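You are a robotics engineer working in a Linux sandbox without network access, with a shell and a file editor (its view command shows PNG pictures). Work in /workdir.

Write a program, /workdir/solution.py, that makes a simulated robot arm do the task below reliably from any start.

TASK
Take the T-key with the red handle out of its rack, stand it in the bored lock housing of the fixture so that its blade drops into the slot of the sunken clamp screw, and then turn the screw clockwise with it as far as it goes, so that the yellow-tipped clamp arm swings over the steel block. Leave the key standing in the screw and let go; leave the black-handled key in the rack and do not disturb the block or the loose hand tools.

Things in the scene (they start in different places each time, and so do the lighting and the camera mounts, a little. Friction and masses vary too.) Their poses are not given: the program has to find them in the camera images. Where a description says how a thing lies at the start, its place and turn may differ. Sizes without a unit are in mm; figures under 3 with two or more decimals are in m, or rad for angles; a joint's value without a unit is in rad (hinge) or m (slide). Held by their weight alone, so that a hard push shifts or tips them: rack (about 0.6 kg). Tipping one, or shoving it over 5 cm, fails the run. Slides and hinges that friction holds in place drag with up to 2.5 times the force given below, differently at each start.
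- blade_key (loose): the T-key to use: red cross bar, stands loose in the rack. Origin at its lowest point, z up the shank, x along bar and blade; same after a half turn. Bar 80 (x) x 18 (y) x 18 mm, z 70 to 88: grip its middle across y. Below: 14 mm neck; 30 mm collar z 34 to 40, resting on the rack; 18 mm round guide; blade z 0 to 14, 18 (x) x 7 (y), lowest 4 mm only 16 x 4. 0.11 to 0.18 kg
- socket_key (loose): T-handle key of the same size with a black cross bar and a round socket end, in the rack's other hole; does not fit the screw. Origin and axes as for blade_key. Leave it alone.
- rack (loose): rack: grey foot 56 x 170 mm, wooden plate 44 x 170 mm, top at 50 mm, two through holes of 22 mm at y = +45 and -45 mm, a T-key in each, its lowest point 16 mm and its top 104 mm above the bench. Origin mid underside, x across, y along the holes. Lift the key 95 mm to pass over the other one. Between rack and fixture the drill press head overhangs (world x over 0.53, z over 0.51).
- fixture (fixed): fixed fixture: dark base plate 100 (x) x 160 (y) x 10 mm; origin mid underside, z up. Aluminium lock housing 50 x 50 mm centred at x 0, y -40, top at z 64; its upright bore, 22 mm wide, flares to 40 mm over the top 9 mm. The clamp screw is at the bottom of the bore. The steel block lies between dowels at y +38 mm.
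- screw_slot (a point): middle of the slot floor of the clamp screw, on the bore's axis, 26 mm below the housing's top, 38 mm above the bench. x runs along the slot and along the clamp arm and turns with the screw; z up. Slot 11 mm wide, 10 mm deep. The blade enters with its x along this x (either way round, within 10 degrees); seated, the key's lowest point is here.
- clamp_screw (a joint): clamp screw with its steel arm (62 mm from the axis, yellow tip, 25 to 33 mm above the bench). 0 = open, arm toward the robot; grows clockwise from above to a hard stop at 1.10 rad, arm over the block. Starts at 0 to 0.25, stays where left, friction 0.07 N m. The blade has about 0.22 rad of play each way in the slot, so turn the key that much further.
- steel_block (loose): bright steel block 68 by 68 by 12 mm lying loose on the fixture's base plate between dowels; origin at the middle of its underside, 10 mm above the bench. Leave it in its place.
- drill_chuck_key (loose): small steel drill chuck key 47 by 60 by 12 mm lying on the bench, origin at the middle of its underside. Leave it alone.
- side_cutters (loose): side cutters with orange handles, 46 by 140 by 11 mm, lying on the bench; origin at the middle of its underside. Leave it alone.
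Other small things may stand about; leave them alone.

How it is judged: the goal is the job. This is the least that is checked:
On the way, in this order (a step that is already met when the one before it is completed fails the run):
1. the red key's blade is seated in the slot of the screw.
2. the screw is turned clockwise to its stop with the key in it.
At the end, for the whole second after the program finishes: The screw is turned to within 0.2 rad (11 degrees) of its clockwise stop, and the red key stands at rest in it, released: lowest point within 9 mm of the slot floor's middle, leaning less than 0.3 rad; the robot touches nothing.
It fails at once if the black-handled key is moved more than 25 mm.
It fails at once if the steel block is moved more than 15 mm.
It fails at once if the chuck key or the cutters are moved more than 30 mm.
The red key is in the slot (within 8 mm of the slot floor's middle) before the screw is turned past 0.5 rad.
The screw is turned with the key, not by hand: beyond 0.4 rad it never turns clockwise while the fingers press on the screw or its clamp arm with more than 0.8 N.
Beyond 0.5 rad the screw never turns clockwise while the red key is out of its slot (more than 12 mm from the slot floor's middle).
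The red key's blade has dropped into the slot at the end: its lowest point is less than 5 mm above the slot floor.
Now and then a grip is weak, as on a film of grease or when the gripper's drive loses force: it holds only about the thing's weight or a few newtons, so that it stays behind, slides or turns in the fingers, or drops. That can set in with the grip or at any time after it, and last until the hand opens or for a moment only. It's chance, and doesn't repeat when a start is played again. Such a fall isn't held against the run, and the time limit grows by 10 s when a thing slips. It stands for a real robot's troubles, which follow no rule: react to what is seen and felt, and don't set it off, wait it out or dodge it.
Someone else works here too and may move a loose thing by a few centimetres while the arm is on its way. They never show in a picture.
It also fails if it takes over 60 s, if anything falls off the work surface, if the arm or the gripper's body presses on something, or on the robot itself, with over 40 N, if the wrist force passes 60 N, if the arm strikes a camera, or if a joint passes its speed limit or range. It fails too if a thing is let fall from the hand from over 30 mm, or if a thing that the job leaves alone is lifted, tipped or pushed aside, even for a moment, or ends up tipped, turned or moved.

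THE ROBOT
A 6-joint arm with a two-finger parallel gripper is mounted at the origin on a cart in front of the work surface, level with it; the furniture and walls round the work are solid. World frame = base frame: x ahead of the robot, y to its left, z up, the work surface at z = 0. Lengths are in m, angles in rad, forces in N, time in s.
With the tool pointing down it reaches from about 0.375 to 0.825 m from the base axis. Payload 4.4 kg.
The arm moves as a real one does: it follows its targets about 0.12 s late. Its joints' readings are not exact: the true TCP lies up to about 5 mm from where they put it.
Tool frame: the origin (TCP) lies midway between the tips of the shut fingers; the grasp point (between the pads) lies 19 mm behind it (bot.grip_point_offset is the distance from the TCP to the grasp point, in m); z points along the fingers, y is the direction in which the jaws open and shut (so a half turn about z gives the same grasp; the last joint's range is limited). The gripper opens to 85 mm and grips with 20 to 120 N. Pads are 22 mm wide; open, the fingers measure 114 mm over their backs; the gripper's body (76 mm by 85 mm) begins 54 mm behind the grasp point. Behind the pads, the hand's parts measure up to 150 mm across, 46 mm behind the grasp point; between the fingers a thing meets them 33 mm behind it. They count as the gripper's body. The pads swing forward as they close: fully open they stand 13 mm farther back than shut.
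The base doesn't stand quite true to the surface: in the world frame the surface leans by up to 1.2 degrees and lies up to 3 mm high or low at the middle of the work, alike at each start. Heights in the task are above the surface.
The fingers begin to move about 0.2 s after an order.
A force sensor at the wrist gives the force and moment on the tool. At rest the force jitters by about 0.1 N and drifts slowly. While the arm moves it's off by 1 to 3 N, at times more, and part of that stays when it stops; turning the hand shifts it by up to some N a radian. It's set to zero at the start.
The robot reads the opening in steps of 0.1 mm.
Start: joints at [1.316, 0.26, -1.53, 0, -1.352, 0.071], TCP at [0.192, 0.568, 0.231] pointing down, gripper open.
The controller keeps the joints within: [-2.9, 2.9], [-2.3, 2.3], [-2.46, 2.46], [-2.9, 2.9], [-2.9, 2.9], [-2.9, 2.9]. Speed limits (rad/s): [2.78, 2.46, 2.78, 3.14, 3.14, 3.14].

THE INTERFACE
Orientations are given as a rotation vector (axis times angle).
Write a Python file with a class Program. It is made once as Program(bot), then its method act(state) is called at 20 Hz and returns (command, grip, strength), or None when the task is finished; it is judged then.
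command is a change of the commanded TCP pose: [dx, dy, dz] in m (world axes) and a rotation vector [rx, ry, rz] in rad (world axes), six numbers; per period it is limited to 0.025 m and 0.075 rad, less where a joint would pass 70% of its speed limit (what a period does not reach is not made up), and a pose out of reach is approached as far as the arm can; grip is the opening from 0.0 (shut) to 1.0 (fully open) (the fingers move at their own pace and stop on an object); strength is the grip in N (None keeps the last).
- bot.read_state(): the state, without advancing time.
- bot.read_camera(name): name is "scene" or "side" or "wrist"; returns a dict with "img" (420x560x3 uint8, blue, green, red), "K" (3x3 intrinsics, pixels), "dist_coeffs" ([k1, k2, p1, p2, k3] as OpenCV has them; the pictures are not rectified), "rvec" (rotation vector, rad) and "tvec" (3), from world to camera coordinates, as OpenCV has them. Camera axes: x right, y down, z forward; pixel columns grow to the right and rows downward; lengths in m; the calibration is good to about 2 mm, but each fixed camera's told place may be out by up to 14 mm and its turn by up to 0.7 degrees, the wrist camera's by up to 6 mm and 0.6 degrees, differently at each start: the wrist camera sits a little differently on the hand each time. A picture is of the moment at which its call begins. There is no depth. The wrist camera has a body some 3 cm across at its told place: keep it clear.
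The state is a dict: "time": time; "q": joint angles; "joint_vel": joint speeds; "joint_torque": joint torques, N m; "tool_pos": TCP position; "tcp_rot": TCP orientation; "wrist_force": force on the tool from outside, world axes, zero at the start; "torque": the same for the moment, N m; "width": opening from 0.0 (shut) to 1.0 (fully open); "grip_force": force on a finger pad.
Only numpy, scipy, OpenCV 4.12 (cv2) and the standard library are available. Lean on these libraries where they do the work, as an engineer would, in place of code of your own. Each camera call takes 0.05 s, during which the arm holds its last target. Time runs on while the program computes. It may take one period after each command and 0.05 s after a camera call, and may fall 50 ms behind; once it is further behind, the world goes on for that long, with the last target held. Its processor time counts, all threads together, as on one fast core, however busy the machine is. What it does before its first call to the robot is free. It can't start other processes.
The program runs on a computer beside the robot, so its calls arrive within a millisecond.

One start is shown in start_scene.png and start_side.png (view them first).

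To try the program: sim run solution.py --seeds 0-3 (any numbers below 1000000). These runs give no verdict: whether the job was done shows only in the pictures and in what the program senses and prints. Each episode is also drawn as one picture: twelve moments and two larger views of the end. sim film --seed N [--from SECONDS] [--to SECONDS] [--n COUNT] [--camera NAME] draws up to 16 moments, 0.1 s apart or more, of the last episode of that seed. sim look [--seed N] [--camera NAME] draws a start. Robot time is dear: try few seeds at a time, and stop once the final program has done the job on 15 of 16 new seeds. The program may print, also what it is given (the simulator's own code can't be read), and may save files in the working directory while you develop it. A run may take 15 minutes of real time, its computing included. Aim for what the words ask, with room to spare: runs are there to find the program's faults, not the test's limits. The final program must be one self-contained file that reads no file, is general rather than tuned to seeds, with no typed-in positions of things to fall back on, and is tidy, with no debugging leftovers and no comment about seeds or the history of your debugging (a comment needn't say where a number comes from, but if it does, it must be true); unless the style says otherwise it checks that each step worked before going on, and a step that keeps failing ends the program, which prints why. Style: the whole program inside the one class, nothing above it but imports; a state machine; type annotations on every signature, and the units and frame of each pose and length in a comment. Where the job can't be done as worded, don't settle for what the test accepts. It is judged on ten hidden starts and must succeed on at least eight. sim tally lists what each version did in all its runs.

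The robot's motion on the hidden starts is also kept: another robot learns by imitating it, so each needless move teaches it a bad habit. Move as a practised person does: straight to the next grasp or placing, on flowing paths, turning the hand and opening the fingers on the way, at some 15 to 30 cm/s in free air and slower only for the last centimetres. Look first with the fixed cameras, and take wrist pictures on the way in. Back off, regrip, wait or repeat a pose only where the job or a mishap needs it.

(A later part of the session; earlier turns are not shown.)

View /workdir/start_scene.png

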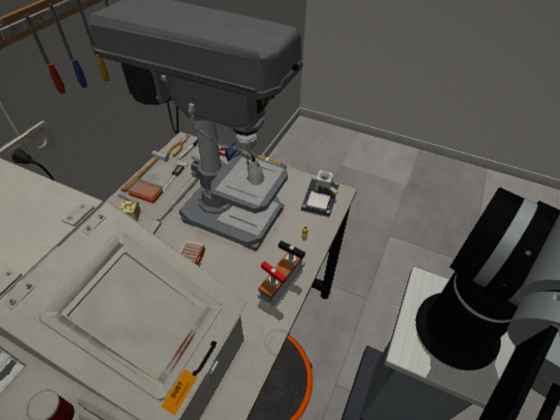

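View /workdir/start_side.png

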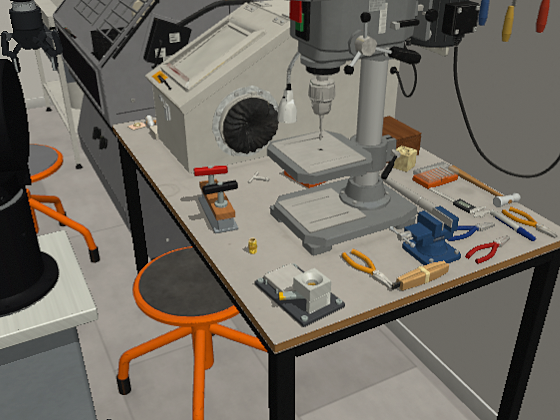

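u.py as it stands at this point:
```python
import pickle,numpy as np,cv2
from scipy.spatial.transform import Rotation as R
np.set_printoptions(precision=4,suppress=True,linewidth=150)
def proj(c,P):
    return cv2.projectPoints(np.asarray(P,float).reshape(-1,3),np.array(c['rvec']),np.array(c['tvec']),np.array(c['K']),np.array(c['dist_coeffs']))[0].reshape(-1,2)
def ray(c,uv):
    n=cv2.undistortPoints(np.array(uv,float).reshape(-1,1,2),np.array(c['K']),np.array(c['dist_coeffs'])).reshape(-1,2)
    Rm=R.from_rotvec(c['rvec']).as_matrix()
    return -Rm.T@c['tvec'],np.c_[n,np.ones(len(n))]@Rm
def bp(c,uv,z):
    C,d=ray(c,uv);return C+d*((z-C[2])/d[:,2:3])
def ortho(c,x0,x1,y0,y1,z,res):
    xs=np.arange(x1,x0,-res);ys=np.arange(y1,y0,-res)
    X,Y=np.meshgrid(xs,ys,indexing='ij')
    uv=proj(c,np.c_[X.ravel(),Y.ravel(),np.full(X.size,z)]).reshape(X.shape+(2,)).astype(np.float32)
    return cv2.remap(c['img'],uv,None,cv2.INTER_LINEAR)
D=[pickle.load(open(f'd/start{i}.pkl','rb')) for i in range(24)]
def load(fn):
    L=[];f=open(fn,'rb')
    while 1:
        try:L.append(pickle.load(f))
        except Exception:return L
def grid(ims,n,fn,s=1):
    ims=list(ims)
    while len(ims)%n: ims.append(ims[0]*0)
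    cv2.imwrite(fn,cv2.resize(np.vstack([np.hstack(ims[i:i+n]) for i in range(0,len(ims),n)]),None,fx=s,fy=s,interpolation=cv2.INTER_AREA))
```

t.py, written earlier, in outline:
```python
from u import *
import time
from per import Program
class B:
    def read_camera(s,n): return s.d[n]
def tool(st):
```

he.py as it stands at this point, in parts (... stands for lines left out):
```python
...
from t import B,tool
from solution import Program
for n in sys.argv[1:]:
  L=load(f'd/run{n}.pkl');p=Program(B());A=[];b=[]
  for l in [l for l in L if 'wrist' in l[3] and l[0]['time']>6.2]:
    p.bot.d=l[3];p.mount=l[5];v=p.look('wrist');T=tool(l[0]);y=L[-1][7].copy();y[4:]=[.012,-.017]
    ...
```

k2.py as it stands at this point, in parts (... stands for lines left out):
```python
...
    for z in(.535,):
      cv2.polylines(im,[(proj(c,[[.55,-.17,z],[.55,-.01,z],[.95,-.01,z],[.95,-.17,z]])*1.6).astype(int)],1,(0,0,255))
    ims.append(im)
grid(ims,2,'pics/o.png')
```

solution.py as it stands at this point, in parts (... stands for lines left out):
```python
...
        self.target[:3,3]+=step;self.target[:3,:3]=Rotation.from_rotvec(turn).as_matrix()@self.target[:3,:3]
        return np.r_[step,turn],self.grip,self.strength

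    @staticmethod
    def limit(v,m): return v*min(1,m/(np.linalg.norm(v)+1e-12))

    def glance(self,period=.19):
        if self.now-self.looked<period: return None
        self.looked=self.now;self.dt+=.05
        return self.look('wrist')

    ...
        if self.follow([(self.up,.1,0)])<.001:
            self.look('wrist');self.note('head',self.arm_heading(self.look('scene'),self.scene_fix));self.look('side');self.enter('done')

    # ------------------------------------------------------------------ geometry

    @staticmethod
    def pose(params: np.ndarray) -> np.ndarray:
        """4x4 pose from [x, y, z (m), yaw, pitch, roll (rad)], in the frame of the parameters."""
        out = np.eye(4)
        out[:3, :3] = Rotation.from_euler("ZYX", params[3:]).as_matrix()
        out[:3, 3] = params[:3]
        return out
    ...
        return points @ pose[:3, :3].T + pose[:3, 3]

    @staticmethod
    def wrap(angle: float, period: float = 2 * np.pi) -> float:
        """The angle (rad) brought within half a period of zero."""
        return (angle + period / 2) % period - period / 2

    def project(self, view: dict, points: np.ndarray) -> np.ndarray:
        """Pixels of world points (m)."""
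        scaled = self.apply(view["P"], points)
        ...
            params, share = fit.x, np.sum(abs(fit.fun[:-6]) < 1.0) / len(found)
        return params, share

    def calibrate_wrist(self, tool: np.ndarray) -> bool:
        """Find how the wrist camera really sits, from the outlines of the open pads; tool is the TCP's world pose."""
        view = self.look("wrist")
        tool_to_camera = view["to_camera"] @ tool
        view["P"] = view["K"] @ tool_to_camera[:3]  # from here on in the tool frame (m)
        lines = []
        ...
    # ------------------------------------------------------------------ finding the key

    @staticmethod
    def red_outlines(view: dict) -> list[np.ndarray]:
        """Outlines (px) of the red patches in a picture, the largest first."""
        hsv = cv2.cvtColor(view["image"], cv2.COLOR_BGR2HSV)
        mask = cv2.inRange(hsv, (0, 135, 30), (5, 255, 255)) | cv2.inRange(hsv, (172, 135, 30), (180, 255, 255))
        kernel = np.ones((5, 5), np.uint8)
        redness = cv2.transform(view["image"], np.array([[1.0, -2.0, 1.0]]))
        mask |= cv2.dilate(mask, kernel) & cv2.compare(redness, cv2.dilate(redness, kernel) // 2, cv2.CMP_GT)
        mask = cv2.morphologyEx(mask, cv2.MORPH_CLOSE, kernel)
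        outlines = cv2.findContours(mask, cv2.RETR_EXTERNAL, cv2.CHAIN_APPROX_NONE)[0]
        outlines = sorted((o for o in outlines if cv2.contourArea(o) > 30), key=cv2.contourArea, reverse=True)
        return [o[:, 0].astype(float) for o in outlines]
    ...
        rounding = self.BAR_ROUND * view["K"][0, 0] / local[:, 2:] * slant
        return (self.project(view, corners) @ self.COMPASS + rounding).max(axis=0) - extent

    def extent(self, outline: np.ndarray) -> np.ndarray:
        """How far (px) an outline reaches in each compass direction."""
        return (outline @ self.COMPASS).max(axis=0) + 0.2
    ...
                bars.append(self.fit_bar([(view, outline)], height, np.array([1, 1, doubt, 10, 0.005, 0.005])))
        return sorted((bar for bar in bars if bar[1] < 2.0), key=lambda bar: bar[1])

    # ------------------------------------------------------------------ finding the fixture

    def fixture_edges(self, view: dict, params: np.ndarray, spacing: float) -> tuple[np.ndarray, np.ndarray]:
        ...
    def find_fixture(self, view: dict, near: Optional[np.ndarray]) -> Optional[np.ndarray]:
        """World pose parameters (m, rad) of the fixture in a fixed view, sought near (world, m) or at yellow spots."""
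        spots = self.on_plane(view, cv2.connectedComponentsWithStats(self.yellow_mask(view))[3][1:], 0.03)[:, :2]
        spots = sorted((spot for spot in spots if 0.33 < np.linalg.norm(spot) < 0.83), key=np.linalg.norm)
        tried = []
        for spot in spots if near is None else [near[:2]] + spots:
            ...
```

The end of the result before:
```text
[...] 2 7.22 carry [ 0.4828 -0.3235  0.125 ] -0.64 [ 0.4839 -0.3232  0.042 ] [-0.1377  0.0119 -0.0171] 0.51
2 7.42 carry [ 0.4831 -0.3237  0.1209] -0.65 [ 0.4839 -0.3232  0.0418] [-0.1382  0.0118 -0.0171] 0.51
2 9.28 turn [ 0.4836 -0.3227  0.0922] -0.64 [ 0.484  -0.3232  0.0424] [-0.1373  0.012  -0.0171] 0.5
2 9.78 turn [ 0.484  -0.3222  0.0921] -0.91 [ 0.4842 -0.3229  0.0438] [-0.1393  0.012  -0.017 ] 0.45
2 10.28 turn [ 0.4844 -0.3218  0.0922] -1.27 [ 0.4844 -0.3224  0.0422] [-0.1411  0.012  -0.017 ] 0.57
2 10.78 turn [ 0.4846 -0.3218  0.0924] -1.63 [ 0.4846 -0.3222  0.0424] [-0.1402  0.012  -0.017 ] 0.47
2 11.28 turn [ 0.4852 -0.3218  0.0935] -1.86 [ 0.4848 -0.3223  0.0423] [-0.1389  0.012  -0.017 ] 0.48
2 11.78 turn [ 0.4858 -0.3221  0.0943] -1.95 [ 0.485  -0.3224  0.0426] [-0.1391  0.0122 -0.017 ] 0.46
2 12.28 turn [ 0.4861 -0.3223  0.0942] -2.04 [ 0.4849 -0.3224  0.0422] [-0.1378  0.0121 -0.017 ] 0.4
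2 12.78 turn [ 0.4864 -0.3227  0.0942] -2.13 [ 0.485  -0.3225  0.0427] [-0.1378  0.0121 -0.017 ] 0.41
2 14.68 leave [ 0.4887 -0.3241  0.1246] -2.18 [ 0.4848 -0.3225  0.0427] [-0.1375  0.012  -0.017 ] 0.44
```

```bash
cd /workdir; cp solution.py v1.py; cat > head.txt <<'E'
import itertools
from collections import Counter
from typing import Any, Callable, Optional

import cv2
import numpy as np
from scipy.ndimage import map_coordinates
from scipy.optimize import least_squares
from scipy.spatial.transform import Rotation


class Program:
    """Takes the red T-key from its rack, seats it in the clamp screw and turns the screw to its stop.

    States:   survey > reach > grasp > carry > insert > turn > release > leave
    Mishaps:  put_back and recover (the key slips at the rack); settle and regrip (in the housing)

    Lengths are in m, angles in rad, forces in N, times in s. A pose is a 4x4 matrix; pose parameters
    are [x, y, z, yaw, pitch, roll]. The bar frame is the key's, moved up to the middle of its cross bar.
    The key's tip is its lowest point.
    """

    PERIOD = 0.05  # s
    TRIES = 3  # how often a step may be repeated

    # Hand.
    OPENING = 0.085  # m between the fully open pads
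    WIDE = 0.052  # m between the pads when they pass the bar
    LOOSE = 0.022  # m between the pads when they only guide the bar
    CARRY_GRIP, SEAT_GRIP, TURN_GRIP = 60.0, 22.0, 40.0  # N; seating is light, so that a blocked key can slide
    HELD = np.array([[1, 0, 0, 0], [0, -1, 0, 0], [0, 0, -1, -0.028], [0, 0, 0, 1]])  # bar's pose, tool frame, m

    # Key.
    BAR_HALF = np.array([0.040, 0.009, 0.009])  # m, bar frame
    BAR_ROUND = 0.0035  # m, radius of the bar's edges
    BAR_TO_TIP = 0.079  # m, down the shank
    RACKED = 0.095  # m, the bar's middle above the bench in the rack
    RACK_DEPTH = 0.034  # m, the tip below the rack's top

    # Fixture.
    SLOT = np.array([0, -0.040, 0.038])  # m, fixture frame: middle of the slot floor
    SEAT_GAP = 0.0015  # m left under the tip, as the arm is too stiff to bear on the slot floor
    STOP_HEADING = np.pi / 2  # rad, fixture frame: the clamp arm at its stop
    PLAY = 0.22  # rad, of the blade in the slot
    # Housing, block and plate: half x, half y, middle y, bottom z, top z (m, fixture frame), whether bright.
    FIXTURE_BOXES = ((0.025, 0.025, -0.040, 0.010, 0.064, True),
                     (0.034, 0.034, 0.038, 0.010, 0.022, True),
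                     (0.050, 0.080, 0.0, 0.0, 0.010, False))

    # Workplace.
    BENCH = Rotation.from_rotvec([-0.017, 0.012, 0])  # rad, world: the bench's lean as the wrist camera sees it
    UP = BENCH.apply([0, 0, 1])  # world: the bench's normal
    OVERHANG = np.array([[0.54, -0.21, 0.515], [1.1, 0.04, 0.8]])  # m, world: corners of the drill press head
    BYPASS = np.array([0.415, -0.285])  # m, world x, y: where the key rounds that head
    WRIST_BACK = 0.365  # m from the TCP to the wrist, along the tool's axis
    WRIST_ASIDE = 0.043  # m from the arm's plane to the tool's axis
    DRUM_LENGTH, DRUM_RADIUS = 0.13, 0.048  # m: the wrist's housing, which juts out to the left of the tool's axis

    SIGNS = np.array(list(itertools.product((-1, 1), repeat=3)))  # corners of a box
    COMPASS = np.array([f(np.arange(48) * np.pi / 24) for f in (np.cos, np.sin)])  # directions in a picture

    def __init__(self, bot: Any) -> None:
        self.bot = bot
        self.state: Optional[Callable[[], None]] = self.survey
        self.setbacks: Counter = Counter()
        self.sensed: dict = {}
        self.now = self.entered = 0.0  # s
        self.looked = self.sighted = -1.0  # s: last wrist picture, last one that showed the whole bar
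        self.step_time = self.PERIOD  # s that the present command has to cover

        self.tool = np.eye(4)  # the TCP's measured pose, world, m
        self.target = np.eye(4)  # the TCP's commanded pose, world, m
        self.goal = np.eye(4)  # where put_back takes the TCP, world, m
        self.velocity = np.zeros(3)  # m/s, world
        self.spin = np.zeros(3)  # rad/s, world
        self.leg = 0  # the waypoint being made for
        self.jaws = self.OPENING  # m, ordered between the pads
        self.strength = self.SEAT_GRIP
        self.force_zero, self.moment_zero = np.zeros(3), np.zeros(3)  # N and N m, world, with the key hanging free

        self.maps: dict = {}  # undistortion maps by camera
        self.mount = np.eye(4)  # from the wrist camera's told frame to its true frame, m
        self.bar = np.zeros(6)  # the racked bar's pose parameters, world, m and rad
        self.side_error = np.zeros(6)  # what the side camera adds to them
        self.black_in_way = True
        self.fixture = np.zeros(6)  # the fixture's pose parameters, world, m and rad
        self.scene_fixture = np.zeros(6)  # the same as the scene camera has them
        self.fixes: list[np.ndarray] = []  # the same from each wrist picture
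        self.headings: list[float] = []  # rad, fixture frame: the clamp arm in each picture
        self.gripped = self.HELD.copy()  # the bar's pose as it was gripped, tool frame, m
        self.held = self.HELD.copy()  # the bar's pose now, tool frame, m
        self.sight_error = np.zeros(3)  # m, tool frame: what bar_in_hand adds to the truth
        self.yaw = 0.0  # rad, world: the heading wanted of the key in the housing
        self.give = np.zeros(3)  # m, world: how far the hand has yielded sideways in turning
        self.proud: Optional[float] = None  # m, the loose key's tip above the slot floor
        self.felt_stop = False

    def act(self, state: dict) -> Optional[tuple[np.ndarray, float, float]]:
        """Run the present state; gives the TCP's step (m and rad, world), the opening and the grip (N)."""
        self.sensed, self.now, self.step_time = state, state["time"], self.PERIOD
        self.tool[:3, :3] = Rotation.from_rotvec(state["tcp_rot"]).as_matrix()
        self.tool[:3, 3] = state["tool_pos"]
        self.state()
        if self.state is None:
            return None
        shift = self.limit(self.velocity * self.step_time, 0.025)
        twist = self.limit(self.spin * self.step_time, 0.075)
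        self.target[:3, 3] += shift
        self.target[:3, :3] = Rotation.from_rotvec(twist).as_matrix() @ self.target[:3, :3]
        return np.r_[shift, twist], self.jaws / self.OPENING, self.strength

    def enter(self, state: Optional[Callable[[], None]]) -> None:
        """Change state; None ends the program."""
        self.state, self.entered, self.leg = state, self.now, 0

    def give_up(self, why: str) -> None:
        """End the program with the job undone."""
        print(f"Stopped: {why}.")
        self.enter(None)

    def retry(self, why: str, state: Callable[[], None]) -> None:
        """Halt and go to the state that mends a failed step, unless that step keeps failing."""
        self.halt()
        self.setbacks[why] += 1
        if self.setbacks[why] > self.TRIES:
            self.give_up(f"{why}, {self.setbacks[why]} times")
        else:
            print(f"Trying again: {why}.")
            self.enter(state)

    # ------------------------------------------------------------------ states

    def survey(self) -> None:
        """Calibrate the wrist camera and find key and fixture roughly with the fixed cameras."""
        self.target = self.tool.copy()
        if not self.calibrate_wrist():
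            return self.retry("the wrist camera does not show the fingers", self.survey)
        scene, side = self.look("scene"), self.look("side")
        pairs = itertools.product(*(self.find_bars(view, self.RACKED, 0.001, 2.0) for view in (scene, side)))
        pair = next((pair for pair in pairs if np.linalg.norm(pair[0][:3] - pair[1][:3]) < 0.07), None)
        if pair is None:
            return self.retry("the fixed cameras do not show the red key", self.survey)
        fixture = self.find_fixture(scene, None)
        if fixture is None:
            return self.retry("the scene camera does not show the fixture", self.survey)
        self.bar = np.mean(pair, axis=0)
        self.bar[3] = pair[0][3]
        self.side_error = pair[1] - self.bar
        self.black_in_way = not self.black_on_left(scene, pair[0])
        self.scene_fixture = fixture
        self.fixture = np.mean([f for f in (fixture, self.find_fixture(side, fixture)) if f is not None], axis=0)
        self.enter(self.reach)

    def reach(self) -> None:
        """Swing over to the rack and come down astride the bar, following it with the wrist camera."""
        away = np.linalg.norm(self.tool[:2, 3] - self.bar[:2])  # m, level
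        if away < 0.4:
            self.jaws = self.WIDE
        if away < 0.2 and self.tool[2, 3] > self.bar[2] - 0.005 and (view := self.glance()):
            for bar in self.find_bars(view, self.RACKED, 0.01, 1.2)[:1]:
                if np.linalg.norm(bar[:2] - self.bar[:2]) > 0.012:
                    self.leg = 0
                self.bar, self.sighted = bar, self.now
        grasp = self.grasp_pose()
        above, near = self.moved(grasp, 0.065 * self.UP), self.moved(grasp, 0.030 * self.UP)
        # Coming in along the bar from the robot's side keeps the wrist off the drill press.
        for back in np.arange(0.01, 0.1, 0.005):
            if self.wrist_clear(start := self.moved(above, -back * grasp[:3, 0])):
                break
        route = [(start, 0.27, 0.025), (near, 0.15, 0.010), (grasp, 0.08, 0.0)]
        if self.leg > 0 or self.now - self.sighted < 0.5:
            if self.follow(route) < 0.008:
                self.jaws, self.strength = 0.0, self.TURN_GRIP
                self.enter(self.grasp)
        elif self.follow(route[:1]) < 0.002 and self.now - self.entered > 1.0:
            for bar in self.find_bars(self.look("side"), self.RACKED, 0.001, 2.0)[:1]:
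                self.bar = bar - self.side_error
            self.retry("the wrist camera does not show the red key", self.reach)

    def grasp(self) -> None:
        """Close on the bar and note how it sits in the hand."""
        self.follow([(self.grasp_pose(), 0.08, 0.0)])
        if self.holding():
            self.gripped = self.HELD.copy()
            self.gripped[[0, 2], 3] = self.apply(np.linalg.inv(self.tool), self.bar[:3])[[0, 2]]
            self.held = self.gripped.copy()
            self.looked = self.now
            seen = self.bar_in_hand(self.look("wrist"))
            if seen is None or np.linalg.norm(seen - self.held[:3, 3]) > 0.010:
                return self.retry("the bar is not where it should be in the hand", self.recover)
            self.sight_error = seen - self.held[:3, 3]
            self.strength = self.CARRY_GRIP
            self.enter(self.carry)
        elif self.width() < 0.012 or self.now - self.entered > 1.2:
            self.retry("the fingers got no firm hold of the bar", self.recover)

    def carry(self) -> None:
        """Lift the key and take it round the drill press to the housing, watching key and fixture."""
        if self.width() < 0.012:
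            return self.retry("the key slipped out of the fingers", self.recover)
        if view := self.glance():
            self.track_key(view)
            if np.linalg.norm(self.tool[:2, 3] - self.slot()[:2]) < 0.2:
                self.track_fixture(view)
        racked = self.bar[:3] - self.BAR_TO_TIP * self.UP  # m, world: the tip in the rack
        if (self.slipped() or not self.holding()) and self.tip()[2] - racked[2] < self.RACK_DEPTH / 3:
            self.goal = self.moved(self.tool, racked - self.tip())
            return self.retry("the key slips as it is lifted", self.put_back)

        if self.headings:
            self.yaw = self.fixture[3] + np.median(self.headings) - np.pi
        else:
            self.yaw = self.fixture[3] + self.STOP_HEADING + 1.0 - np.pi
        route = self.carry_route(racked)
        if len(self.fixes) >= 2 and self.headings:
            self.follow(route + self.insert_route())
            if self.leg >= len(route):
                self.force_zero, self.moment_zero = self.sensed["wrist_force"], self.sensed["torque"]
                self.strength = self.SEAT_GRIP
                self.enter(self.insert)
        elif self.follow(route[:-1]) < 0.002 and self.now - self.entered > 6.0:
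            self.give_up("the wrist camera does not show the fixture and its clamp arm")

    def insert(self) -> None:
        """Lower the blade down the bore into the slot, feeling for anything in its way."""
        left = self.follow(self.insert_route(), 0.3)
        force = self.sensed["wrist_force"] - self.force_zero
        height = self.tip()[2] - self.slot()[2]  # m, the tip above the slot floor
        if self.width() < 0.012:
            self.loosen("the key slipped into the housing", self.WIDE)
        elif force[2] > 8 or np.linalg.norm(force) > 20:
            self.loosen("the blade missed the slot", self.LOOSE)
            self.velocity = (self.tool[:3, 3] + 0.002 * self.UP - self.target[:3, 3]) / self.step_time
        elif left < 0.001 and height < 0.004:
            self.track_key(self.look("wrist"))
            if self.slipped() or not self.holding():
                self.loosen("the key has slipped in the fingers", self.LOOSE)
            else:
                self.strength = self.TURN_GRIP
                self.enter(self.turn)
        elif self.now - self.entered > 4.0:
            self.loosen("the blade missed the slot", self.LOOSE)

    def turn(self) -> None:
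        """Turn clockwise, yielding to side loads, until the stop is felt."""
        force = self.sensed["wrist_force"] - self.force_zero
        moment = -(self.sensed["torque"] - self.moment_zero) @ self.tool[:3, 2]  # N m against the turn
        left = self.yaw - (self.fixture[3] + self.STOP_HEADING - np.pi - self.PLAY)  # rad to the expected stop
        if not self.holding():
            self.yaw += 0.2
            return self.loosen("the grip gave way in turning", self.LOOSE + 0.010)
        self.felt_stop = moment > 0.38 and left < 0.15
        if self.felt_stop or moment > 0.6 or np.linalg.norm(force) > 40 or left < -0.6:
            self.halt()
            self.yaw += 0.17  # rad by which the fingers have flexed; let go like that they would flick the key
            return self.enter(self.release)
        self.give = self.limit(self.give + 0.0003 * np.r_[force[:2], 0] * self.PERIOD, 0.002)
        self.yaw -= min(np.clip(0.45 + 2 * left, 0.35, 1.1), 0.3 + 4 * (self.now - self.entered)) * self.PERIOD
        shift, twist = self.offset(self.hand_over_slot(self.SEAT_GAP, self.yaw))
        self.velocity, self.spin = self.limit(shift / self.PERIOD, 0.02), twist / self.PERIOD

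    def release(self) -> None:
        """Ease off the torque and open the fingers."""
        self.follow([(self.hand_over_slot(self.SEAT_GAP, self.yaw), 0.02, 0.0)])
        if self.now - self.entered > 0.2:
            self.jaws = self.WIDE
        if self.width() > self.LOOSE:
            self.enter(self.leave)
        elif self.now - self.entered > 3.0:
            self.give_up("the fingers do not open")

    def leave(self) -> None:
        """Rise clear of the key, then see that it stands in the slot and that the arm is over the block."""
        clear = self.hand_over_slot(0.038, self.yaw, lean_at_hand=True)
        self.follow([(clear, 0.12, 0.0)], 0.6)
        if clear[2, 3] - self.tool[2, 3] > 0.003 and self.now - self.entered < 2.0:
            return
        seated = self.slot() + self.BAR_TO_TIP * self.UP  # m, world: the bar of a seated, upright key
        bars = self.find_bars(self.look("wrist"), seated[2], 0.01, 2.0)
        heading = self.arm_heading(self.look("scene"), self.scene_fixture)
        turned = self.felt_stop and (heading is None or heading < self.STOP_HEADING + 0.15)
        if not bars:
            return self.retry("the red key does not show in the housing", self.leave)
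        error = bars[0][:3] - seated
        if turned and abs(error[2]) < 0.005 and np.linalg.norm(error) < 0.016:
            print("Done: the screw is at its stop and the key stands in it.")
            self.enter(None)
        elif np.linalg.norm(error) > 0.035:
            self.give_up("the key has toppled in the housing")
        else:
            self.yaw += self.wrap(bars[0][3] - self.yaw, np.pi)
            self.loosen("the key does not stand well" if turned else "the screw is short of its stop", self.WIDE)

    # ------------------------------------------------------------------ states after a mishap

    def put_back(self) -> None:
        """Let a slipping key down into its hole again."""
        self.strength = self.SEAT_GRIP
        if self.follow([(self.goal, 0.08, 0.0)]) < 0.012 or self.width() < 0.012:
            self.enter(self.recover)

    def recover(self) -> None:
        """Open the hand, look at the rack from just above, and try again if the key stands there."""
        self.jaws = self.WIDE
        lookout = self.moved(self.grasp_pose(), 0.030 * self.UP)
        if self.tool[2, 3] > self.bar[2] + 0.015:
            lookout = self.moved(lookout, 0.035 * self.UP)
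            lookout[0, 3] = min(lookout[0, 3], self.OVERHANG[0, 0] - 0.07)
        if self.width() < self.LOOSE and self.now - self.entered < 2.0:
            return self.halt()
        self.follow([(lookout, 0.15, 0.0)])
        if self.width() > self.WIDE - 0.005 and self.tool[2, 3] > self.bar[2] - 0.005 and (view := self.glance()):
            for bar in self.find_bars(view, self.RACKED, 0.01, 1.2)[:1]:
                if abs(bar[2] - self.bar[2]) < 0.008:
                    self.bar, self.sighted = bar, self.now
                    self.enter(self.reach)
                    self.leg = int(np.linalg.norm(self.target[:2, 3] - bar[:2]) < 0.012)
                    return
        if self.now - self.entered > 4.0:
            self.give_up("the red key has fallen over, and this program cannot stand it up again")

    def loosen(self, why: str, opening: float) -> None:
        """Open the pads to this width (m) round a key that is in the housing, and let it settle."""
        self.jaws, self.proud = opening, None
        self.gripped, self.held = self.HELD.copy(), self.HELD.copy()
        self.retry(why, self.settle)

    def settle(self) -> None:
        """Follow the loose key down; if its blade rides on the screw, rock it until it drops in."""
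        waited = self.now - self.entered
        if waited > 0.5 and abs(self.width() - self.jaws) < 0.003 and (view := self.glance()):
            if (seen := self.bar_in_hand(view)) is not None:
                self.proud = self.apply(self.tool, seen - self.sight_error)[2] - self.BAR_TO_TIP - self.slot()[2]
        if waited > 9.0 or (self.proud is not None and self.proud < -0.012):
            return self.give_up("the key will not settle in the slot")
        if self.proud is None:
            return self.halt()
        if self.proud > 0.005:
            rock = 0.5 * np.sin(1.5 * max(0.0, waited - 1.0))  # rad
            if self.follow([(self.hand_over_slot(self.proud, self.yaw + rock), 0.05, 0.0)]) < 0.003:
                self.jaws = self.LOOSE
        elif self.follow([(self.hand_over_slot(0.001, self.yaw), 0.06, 0.0)], 0.6) < 0.002:
            self.jaws, self.strength = 0.0, self.TURN_GRIP
            self.enter(self.regrip)

    def regrip(self) -> None:
        """Close on the key that stands in the slot."""
        self.follow([(self.hand_over_slot(0.001, self.yaw), 0.06, 0.0)])
        if self.holding() and self.now - self.entered > 0.3:
            self.enter(self.turn)
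        elif self.now - self.entered > 1.2:
            self.loosen("the fingers got no firm hold of the bar", self.WIDE)

    # ------------------------------------------------------------------ what is felt and known

    def width(self) -> float:
        """Distance (m) between the pads."""
        return self.sensed["width"] * self.OPENING

    def holding(self) -> bool:
        """Whether the pads press firmly on something as thick as the bar."""
        return 0.015 < self.width() < 0.022 and self.sensed["grip_force"] > 12

    def slipped(self) -> bool:
        """Whether the bar has been seen to move in the fingers."""
        return not np.array_equal(self.held, self.gripped)

    def tip(self) -> np.ndarray:
        """Place (m, world) of the held key's tip."""
        return self.apply(self.tool @ self.held, np.array([0, 0, -self.BAR_TO_TIP]))

    def slot(self) -> np.ndarray:
        """Place (m, world) of the middle of the slot floor."""
        return self.apply(self.pose(self.fixture), self.SLOT)

    def track_key(self, view: dict) -> None:
        """Update the bar's pose in the hand if a wrist view shows that it has moved."""
        if (seen := self.bar_in_hand(view)) is not None:
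            slide = seen - self.sight_error - self.gripped[:3, 3]  # m, tool frame
            self.held = self.moved(self.gripped, slide if np.linalg.norm(slide) > 0.003 else np.zeros(3))

    def track_fixture(self, view: dict) -> None:
        """Refine the fixture's pose and the clamp arm's heading from a wrist view."""
        guess = self.fixture.copy()
        if len(self.fixes) < 2:
            guess = self.search_fixture(view, guess[:2], 0.04, guess[3] + np.array([-0.05, 0, 0.05]))[0]
        guess[3:] = (self.BENCH * Rotation.from_euler("z", guess[3])).as_euler("ZYX")
        params, share = self.fit_edges(view, self.fixture_edges(view, guess, 0.004), guess,
                                       np.array([0.01, 0.01, 0.005, 0.1, 0.0005, 0.0005]), (5, 2))
        if share > 0.5:
            self.fixes.append(params)
            self.fixture = np.median(self.fixes[-3:], axis=0)
            if (heading := self.arm_heading(view, params)) is not None:
                self.headings.append(heading)

    # ------------------------------------------------------------------ moving

    def grasp_pose(self) -> np.ndarray:
        """The TCP's pose (world, m) for gripping the key in the rack."""
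        return self.upright(self.bar[:3], self.bar[3]) @ np.linalg.inv(self.HELD)

    def wrist_clear(self, hand: np.ndarray) -> bool:
        """Whether the wrist's housing stays out of the drill press head with the TCP at this pose (world, m)."""
        up = -hand[:3, 2]
        wrist = hand[:3, 3] + self.WRIST_BACK * up
        swing = np.arctan2(wrist[1], wrist[0]) + np.arcsin(self.WRIST_ASIDE / np.hypot(*wrist[:2]))
        left = np.cross(up, [np.cos(swing), np.sin(swing), 0])
        left /= np.linalg.norm(left)
        rim = self.DRUM_RADIUS * self.COMPASS.T @ np.array([np.cross(left, up), up])
        drum = wrist + rim + np.linspace(0, self.DRUM_LENGTH, 8)[:, None, None] * left
        return not ((drum > self.OVERHANG[0]) & (drum < self.OVERHANG[1])).all(axis=-1).any()

    def hand_for(self, tip: np.ndarray, yaw: float, lean_at_hand: bool = False) -> np.ndarray:
        """The TCP's pose (world, m) that holds the key's tip here (world, m) with this heading (rad).

        The hand leans toward the robot, about the tip or about the TCP, as far as the drill press makes it.
        """
        plumb = self.upright(tip + self.BAR_TO_TIP * self.UP, yaw) @ np.linalg.inv(self.held)
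        if self.wrist_clear(plumb):
            return plumb
        pivot = plumb[:3, 3] if lean_at_hand else tip
        lean = 0.32  # rad, halved down to the least that clears
        for step in lean / 2 ** np.arange(1, 8):
            if self.wrist_clear(self.pose(np.r_[pivot, 0, step - lean, 0]) @ self.moved(plumb, -pivot)):
                lean -= step
        return self.pose(np.r_[pivot, 0, -lean, 0]) @ self.moved(plumb, -pivot)

    def hand_over_slot(self, height: float, yaw: float, lean_at_hand: bool = False) -> np.ndarray:
        """As hand_for, with the key's tip this high (m) above the slot floor."""
        return self.hand_for(self.slot() + self.give + height * self.UP, yaw, lean_at_hand)

    def carry_route(self, racked: np.ndarray) -> list[tuple[np.ndarray, float, float]]:
        """Waypoints that take the key's tip from the rack (world, m) to just above the housing."""
        lift = 0.108 if self.black_in_way else 0.070  # m
        # The arm sags toward its base as it starts to rise, so the first waypoint lies a little outward.
        start = racked + 0.018 * self.UP + self.limit(np.r_[racked[:2], 0], 0.003)
        free = racked + (self.RACK_DEPTH + 0.014) * self.UP
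        top = racked + [0, -0.012, lift]
        top[0] = min(top[0], self.OVERHANG[0, 0] - 0.07)
        bypass = np.r_[self.BYPASS, self.slot()[2] + 0.042]
        past = top + self.limit(np.r_[(bypass - top)[:2], 0], 0.12)
        return [(self.hand_for(start, self.bar[3]), 0.08, 0.008),
                (self.hand_for(free, self.bar[3]), 0.14, 0.008),
                (self.hand_for(top, self.bar[3]), 0.20, 0.018),
                (self.hand_for(past, 0.7 * self.bar[3] + 0.3 * self.yaw), 0.25, 0.025),
                (self.hand_for(bypass, self.yaw), 0.25, 0.025),
                (self.hand_over_slot(0.036, self.yaw), 0.15, 0.004)]

    def insert_route(self) -> list[tuple[np.ndarray, float, float]]:
        """Waypoints that take the key's tip down the bore and into the slot."""
        return [(self.hand_over_slot(0.014, self.yaw), 0.045, 0.003),
                (self.hand_over_slot(self.SEAT_GAP, self.yaw), 0.03, 0.0)]

    def offset(self, goal: np.ndarray) -> tuple[np.ndarray, np.ndarray]:
        """Shift (m) and rotation vector (rad), both world, from the commanded pose to a goal."""
        return goal[:3, 3] - self.target[:3, 3], Rotation.from_matrix(goal[:3, :3] @ self.target[:3, :3].T).as_rotvec()

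    def follow(self, route: list[tuple[np.ndarray, float, float]], turn_rate: float = 1.0) -> float:
        """Steer smoothly along waypoints, turning at up to turn_rate (rad/s); gives the way left (m).

        A waypoint is the TCP's pose (world, m), the speed toward it (m/s) and how near counts as passed (m).
        """
        self.leg = min(self.leg, len(route) - 1)
        while self.leg < len(route) - 1 and np.linalg.norm(self.offset(route[self.leg][0])[0]) < route[self.leg][2]:
            self.leg += 1
        goal, speed, _ = route[self.leg]
        shift, twist = self.offset(goal)
        way = distance = float(np.linalg.norm(shift))
        for (here, _, near), (there, next_speed, _) in itertools.pairwise(route[self.leg:]):
            speed = min(speed, np.sqrt(next_speed ** 2 + 0.8 * max(0.0, way - near)))
            way += float(np.linalg.norm(there[:3, 3] - here[:3, 3]))
        speed = min(speed, np.sqrt(0.6 * way) + 0.001)
        duration = max(distance / speed, np.linalg.norm(twist) / turn_rate,
                       0.1 if self.leg == len(route) - 1 else self.step_time)
        self.velocity = self.velocity + self.limit(shift / duration - self.velocity, 0.9 * self.step_time)
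        self.spin = self.spin + self.limit(twist / duration - self.spin, 4.0 * self.step_time)
        return way

    def halt(self) -> None:
        """Keep the commanded pose where it is."""
        self.velocity, self.spin = np.zeros(3), np.zeros(3)

E
cat > mk2.py <<'E'
s=open('v1.py').read()
per=s[s.index('    # ------------------------------------------------------------------ geometry'):]
def rep(a,b):
    global per
    assert a in per,a
    per=per.replace(a,b)
rep('''    @staticmethod
    def apply(''','''    def upright(self, place: np.ndarray, yaw: float) -> np.ndarray:
        """World pose that stands square on the bench at a place (m, world) with a heading (rad)."""
        return self.pose(np.r_[place, (self.BENCH * Rotation.from_euler("z", yaw)).as_euler("ZYX")])

    @staticmethod
    def moved(pose: np.ndarray, shift: np.ndarray) -> np.ndarray:
        """A pose shifted (m) along the axes of its parent frame."""
        out = pose.copy()
        out[:3, 3] += shift
        return out

    @staticmethod
    def limit(vector: np.ndarray, most: float) -> np.ndarray:
        """The vector, shortened if need be to the length most (same unit)."""
        return vector * min(1.0, most / (np.linalg.norm(vector) + 1e-12))

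    @staticmethod
    def apply(''')
rep("period: float = 2 * np.pi","period: float")
rep('''self, tool: np.ndarray) -> bool:
        """Find how the wrist camera really sits, from the outlines of the open pads; tool is the TCP's world pose."""''','''self) -> bool:
        """Find how the wrist camera really sits on the hand, from the outlines of the fully open pads."""''')
rep('view["to_camera"] @ tool','view["to_camera"] @ self.tool')
rep("-0.0155\n","-0.0155  # m, tool frame: a pad's tip\n")
a=per.index('    def extent(');b=per.index('    # ------------------------------------------------------------------ finding the fixture')
per=per[:a]+'''    def fit_bar(self, view: dict, outline: np.ndarray, height: float, doubt: float) -> tuple[np.ndarray, float]:
        """World pose parameters (m, rad) of a level bar with this outline (px), and the misfit (px).

        The bar's height (m, world) is known to within doubt (m).
        """
        points = self.on_plane(view, outline, height)
        along = np.linalg.eigh(np.cov(points[:, :2].T))[1][:, 1]
        guess = np.r_[points.mean(axis=0), self.wrap(np.arctan2(along[1], along[0]), np.pi)]
        extent = (outline @ self.COMPASS).max(axis=0) + 0.2

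        def misfit(trial: np.ndarray) -> np.ndarray:
            return np.r_[self.bar_misfit(view, extent, self.upright(trial[:3], trial[3])), (trial[2] - height) / doubt]

        fit = least_squares(misfit, guess, x_scale=[0.01, 0.01, 0.01, 0.1], max_nfev=10)
        return np.r_[fit.x, 0, 0], float(np.sqrt(np.mean(fit.fun[:-1] ** 2)))

    def find_bars(self, view: dict, height: float, doubt: float, tolerance: float) -> list[np.ndarray]:
        """World pose parameters (m, rad) of the red bars within reach that fit to within tolerance (px), best first.

        Their height (m, world) is known to within doubt (m).
        """
        fits = []
        for outline in self.red_outlines(view):
            middle, radius = cv2.minEnclosingCircle(self.on_plane(view, outline, height)[:, :2].astype(np.float32))
            if 0.03 < radius < 0.06 and self.in_reach(np.array(middle)):
                fits.append(self.fit_bar(view, outline, height, doubt))
        return [params for params, misfit in sorted(fits, key=lambda fit: fit[1]) if misfit < tolerance]

    def black_on_left(self, view: dict, bar: np.ndarray) -> bool:
        """Whether the black key plainly stands on the +y side of the red bar (world pose parameters, m and rad)."""
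        shades = []
        for y in (0.09, -0.09):  # m, bar frame: where the rack's other hole may be
            points = np.array([[x, y, 0] for x in (-0.024, -0.020, -0.016, 0.016, 0.020, 0.024)])
            pixels = self.project(view, self.apply(self.pose(bar), points))
            shades.append(np.median(map_coordinates(view["shade"], pixels.T[::-1], order=1, mode="nearest")))
        return shades[0] < shades[1] - 0.9

    def bar_in_hand(self, view: dict) -> Optional[np.ndarray]:
        """Middle (m, tool frame) of a bar between the pads, from its near end and its steel cap in a wrist view."""
        outlines = self.red_outlines(view)
        outlines = [outline for outline in outlines[:2] if len(outline) > 60]
        if not outlines:
            return None
        outline = np.vstack(outlines)
        hull = cv2.fillConvexPoly(np.zeros(view["shade"].shape, np.uint8), cv2.convexHull(outline.astype(np.int32)), 255)
        gaps = cv2.distanceTransform(hull & ~self.red_mask(view), cv2.DIST_L2, 5)
        _, radius, _, (column, row) = cv2.minMaxLoc(gaps)
        if radius < 7:
            return None
        core = np.argwhere(gaps > 0.6 * radius)[:, ::-1]
        cap = core[np.linalg.norm(core - [column, row], axis=1) < radius].mean(axis=0)
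        end = outline[np.argsort(outline[:, 1])[:24]].mean(axis=0) - [0, 0.5]
        eye = self.apply(np.linalg.inv(self.tool), view["eye"])
        rays = np.c_[[cap, end], [1, 1]] @ np.linalg.inv((view["P"] @ self.tool)[:, :3]).T
        cap_slope, end_slope = rays[:, 0] / rays[:, 2]
        # The second ray grazes the bar's rounded edge; span is its distance (m) from the cap at the bar's top.
        span = self.BAR_HALF[0] + self.BAR_ROUND * (np.hypot(1, end_slope) - 1 - end_slope)
        if end_slope - cap_slope < 0.1:
            return None
        depth = span / (end_slope - cap_slope)
        return np.array([eye[0] + cap_slope * depth, 0, eye[2] + depth + self.BAR_HALF[2]])

'''+per[b:]
rep('''    def red_outlines(view: dict) -> list[np.ndarray]:
        """Outlines (px) of the red patches in a picture, the largest first."""''','''    def red_mask(view: dict) -> np.ndarray:
        """Mask of the red patches, out to where their redness has fallen by half."""''')
rep('''        mask = cv2.morphologyEx(mask, cv2.MORPH_CLOSE, kernel)
        outlines = cv2.findContours(mask,''','''        return cv2.morphologyEx(mask, cv2.MORPH_CLOSE, kernel)

    def red_outlines(self, view: dict) -> list[np.ndarray]:
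        """Outlines (px) of the red patches in a picture, the largest first."""
        outlines = cv2.findContours(self.red_mask(view),''')
rep("if 0.33 < np.linalg.norm(spot) < 0.83)","if self.in_reach(spot))")
rep('''    def project(''','''    @staticmethod
    def in_reach(place: np.ndarray) -> bool:
        """Whether a place (m, world x, y) lies ahead of the robot and roughly within its reach."""
        return place[0] > 0 and 0.33 < np.linalg.norm(place) < 0.83

    def project(''')
open('solution.py','w').write(open('head.txt').read()+per)
E
python3 mk2.py
cat > t3.py <<'E'
from u import *
from t import B,tool
from solution import Program
import time
for i,d in enumerate(D):
    b=B();b.d=d;p=Program(b);t0=time.process_time();p.act(d['st']);print(i,p.state.__name__,p.bar[[0,1,3]],p.black_in_way,p.slot(),round(time.process_time()-t0,2))
for n in(0,1,2):
  L=load(f'd/run{n}.pkl');p=Program(B());o=[]
  for l in [l for l in L if 'wrist' in l[3] and l[0]['time']>3]:
    p.bot.d=l[3];p.mount=l[5];v=p.look('wrist');p.tool=tool(l[0]);s=p.bar_in_hand(v)
    o.append('%.1f:%s'%(l[0]['time'],None if s is None else (s[[0,2]]*1e3).round(1)))
  print(*o)
grid([d['side']['img'][130:350,160:380] for d in D],6,'pics/o.png',1.4)
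E
OMP_NUM_THREADS=1 python3 t3.py
cat > t4.py <<'E'
# offline: commanded path against the measured solid of the drill press head and the black key
from u import *
from solution import Program
import itertools
def gap(p,h):
    up=-h[:3,2];w=h[:3,3]+.365*up;s=np.arctan2(w[1],w[0])+np.arcsin(.043/np.hypot(*w[:2]));l=np.cross(up,[np.cos(s),np.sin(s),-.4]);l/=np.linalg.norm(l)
    d=(w+.048*p.COMPASS.T@np.array([np.cross(l,up),up])+np.linspace(0,.13,14)[:,None,None]*l).reshape(-1,3)
    e=np.maximum(np.array([.548,-.205,.525])-d,d-[1,.03,1]);return (np.linalg.norm(np.maximum(e,0),axis=1)+np.minimum(e.max(1),0)).min()*1e3
def step(p):
    p.target[:3,3]+=p.limit(p.velocity*p.step_time,.025);p.target[:3,:3]=R.from_rotvec(p.limit(p.spin*p.step_time,.075)).as_matrix()@p.target[:3,:3]
for (kx,ky,blk),(sx,sy) in zip([(.43,.02,0),(.52,-.03,0),(.54,0,0),(.52,.07,1),(.47,.16,1),(.53,.14,1),(.48,.05,0)],[(.46,-.3),(.535,-.275),(.535,-.345),(.46,-.345),(.5,-.28),(.49,-.325),(.51,-.315)]):
    p=Program(None);p.bar=np.r_[kx,ky,.091,0,0,0];p.black_in_way=blk;p.fixture=np.r_[sx,sy+.04,.004,0,0,0];p.yaw=-.6;p.target=p.grasp_pose();r=p.bar[:3]-.079*p.UP;G=[];T=[];Ln=[]
    for k in range(200):
        p.step_time=.1 if k%3==2 and p.leg<6 else .05
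        left=p.follow(p.carry_route(r)+p.insert_route(),1 if p.leg<6 else .3);step(p);p.tool=p.target;G.append((p.leg,gap(p,p.target)));T.append(p.tip());Ln.append(np.arccos(-p.target[:3,2]@p.UP-1e-12))
        if left<.001:break
    p.leg=0;p.halt()
    for j in range(25): p.follow([(p.hand_over_slot(.038,p.yaw,True),.12,0)],.6);step(p);G.append((8,gap(p,p.target)))
    G=np.array(G);T=np.array(T);m=abs(T[:,1]-ky+.09)<.03
    print((kx,ky,blk),(sx,sy),k,[int(G[G[:,0]==i,1].min()) for i in range(9) if (G[:,0]==i).any()],'over black %.3f'%T[m,2].min(),'lean %.2f'%max(Ln),'minx %.3f'%T[:,0].min())
E
python3 t4.py
```

View /workdir/pics/o.png

```text
0 reach [ 0.4521  0.054  -0.3671] False [ 0.4723 -0.3206  0.0345] 0.31
1 reach [0.4776 0.0798 0.052 ] True [ 0.5351 -0.2776  0.0296] 0.21
2 reach [ 0.4566  0.0574 -0.0971] False [ 0.4942 -0.3139  0.028 ] 0.25
3 reach [0.4973 0.0816 0.0827] True [ 0.4786 -0.3327  0.033 ] 0.21
4 reach [ 0.4913  0.0825 -0.0329] True [ 0.5267 -0.3462  0.0413] 0.2
5 reach [0.5078 0.1222 0.11  ] True [ 0.5042 -0.3337  0.0388] 0.25
6 reach [0.505  0.0048 0.2392] False [ 0.5104 -0.3269  0.0478] 0.28
7 reach [ 0.4698  0.0803 -0.126 ] True [ 0.4715 -0.3218  0.0364] 0.26
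8 reach [ 0.4856  0.0493 -0.2658] True [ 0.4706 -0.341   0.0404] 0.28
9 reach [ 0.4622  0.0405 -0.1302] False [ 0.5198 -0.3094  0.0375] 0.25
10 reach [0.4776 0.1494 0.0902] True [ 0.5084 -0.3271  0.0385] 0.24
11 reach [ 0.5107 -0.0172 -0.3584] False [ 0.4976 -0.3198  0.0381] 0.28
12 reach [ 0.4634  0.0137 -0.0331] False [ 0.4697 -0.3165  0.0384] 0.28
13 reach [0.4966 0.0066 0.0169] False [ 0.4979 -0.3266  0.0418] 0.29
14 reach [ 0.4663  0.1463 -0.1744] True [ 0.5039 -0.2784  0.0289] 0.3
15 reach [ 0.4826  0.125  -0.1141] True [ 0.4796 -0.3084  0.0294] 0.3
16 reach [0.5022 0.0355 0.1369] False [ 0.5011 -0.3309  0.0322] 0.28
17 reach [ 0.4626  0.0977 -0.1088] True [ 0.504  -0.3233  0.0402] 0.28
18 reach [ 0.4548  0.0777 -0.1079] True [ 0.4847 -0.3237  0.0323] 0.28
19 reach [0.4701 0.0982 0.012 ] True [ 0.4867 -0.3259  0.0382] 0.34
20 reach [ 0.471   0.0173 -0.096 ] False [ 0.4675 -0.317   0.0344] 0.25
21 reach [ 0.5014 -0.0046  0.1858] False [ 0.5274 -0.3303  0.0377] 0.27
22 reach [ 0.485   0.1493 -0.1344] True [ 0.492  -0.3073  0.0378] 0.26
23 reach [ 0.4316  0.0221 -0.1015] False [ 0.4624 -0.3058  0.0386] 0.26
3.0:[ 9.  21.4] 3.2:[ 6.5 -2.6] 3.4:[  4.2 -16.6] 4.0:[  6.9 -31.8] 4.2:[  7.  -32.2] 4.4:[  9.9 -22.7] 4.6:[5.6 9.2] 4.8:[ 3.8 44.9] 5.0:[-6.7 81. ] 5.2:[-24.8  86.3] 5.4:[-46.1  76.7] 5.6:[-70.   62.9] 5.8:None 6.0:None 6.2:None 6.4:None
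3.1:[  7.8 -11.6] 3.9:[  6.6 -38. ] 4.0:[  6.6 -38. ] 4.2:[  6.9 -38.5] 4.5:[  7.  -38.5] 4.7:[  7.2 -38.8] 4.8:[  7.1 -38.6] 5.0:[  7.2 -38.8] 5.2:[  7.1 -38.7] 5.5:[  7.  -38.5] 5.7:[  6.6 -37.9] 5.8:[  6.6 -37.9] 6.0:[  6.6 -37.9] 6.2:[  6.6 -37.9] 6.5:[  6.6 -37.9] 6.7:[  6.6 -37.9] 6.8:[  6.6 -38. ] 7.0:[  6.6 -38. ] 7.2:[  6.6 -38. ] 7.5:[  6.6 -38. ] 7.7:[  6.6 -38. ] 9.4:[  6.6 -38.1] 9.9:[  6.5 -37.9] 10.4:[  6.4 -37.7] 10.9:[  6.6 -37.9] 11.4:[  6.6 -37.9] 11.9:[  6.6 -37.9] 12.4:[  6.5 -37.8] 12.9:[  6.5 -37.8] 13.4:[  6.6 -38.1]
3.0:[ 9.2 24.8] 3.2:[ 8.7 -5.9] 4.0:[  7.  -38.7] 4.2:[  7.  -38.6] 4.4:[  7.  -38.8] 4.6:[  7.1 -38.7] 4.8:[  7.1 -38.8] 5.0:[  7.1 -38.7] 5.2:[  7.2 -38.9] 5.4:[  6.5 -37.9] 5.6:[  6.6 -38. ] 5.8:[  6.6 -38. ] 6.0:[  6.6 -38. ] 6.2:[  6.6 -38. ] 6.4:[  6.6 -38.2] 6.6:[  6.6 -38.1] 6.8:[  7.  -38.6] 7.0:[  6.8 -38.3] 7.2:[  6.5 -37.9] 7.4:[  6.5 -37.9] 9.3:[  7.  -38.7] 9.8:[  7.2 -39.2] 10.3:[  7.2 -39.3] 10.8:[  7.2 -39.2] 11.3:[  7.  -38.7] 11.8:[  7.  -38.7] 12.3:[  7.  -38.7] 12.8:[  7.1 -38.8] 14.7:[ 3.7 -5.7]
(0.43, 0.02, 0) (0.46, -0.3) 52 [91, 78, 72, 62, 31, 11, 9, 13, 10] over black 0.083 lean 0.06 minx 0.416
(0.52, -0.03, 0) (0.535, -0.275) 60 [37, 15, 8, 25, 28, 8, 6, 6, -3] over black 0.083 lean 0.23 minx 0.419
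(0.54, 0, 0) (0.535, -0.345) 64 [35, 13, 7, 34, 29, 0, 4, 12, 4] over black 0.083 lean 0.09 minx 0.418
(0.52, 0.07, 1) (0.46, -0.345) 62 [61, 52, 50, 40, 28, 5, 23, 26, 25] over black 0.124 lean 0.00 minx 0.418
(0.47, 0.16, 1) (0.5, -0.28) 69 [158, 155, 145, 55, 29, 9, 7, 9, 2] over black 0.125 lean 0.14 minx 0.416
(0.53, 0.14, 1) (0.49, -0.325) 69 [120, 115, 115, 44, 29, 4, 6, 6, 2] over black 0.122 lean 0.07 minx 0.417
(0.48, 0.05, 0) (0.51, -0.315) 59 [64, 50, 43, 32, 29, 3, 7, 7, -2] over black 0.083 lean 0.14 minx 0.419
```

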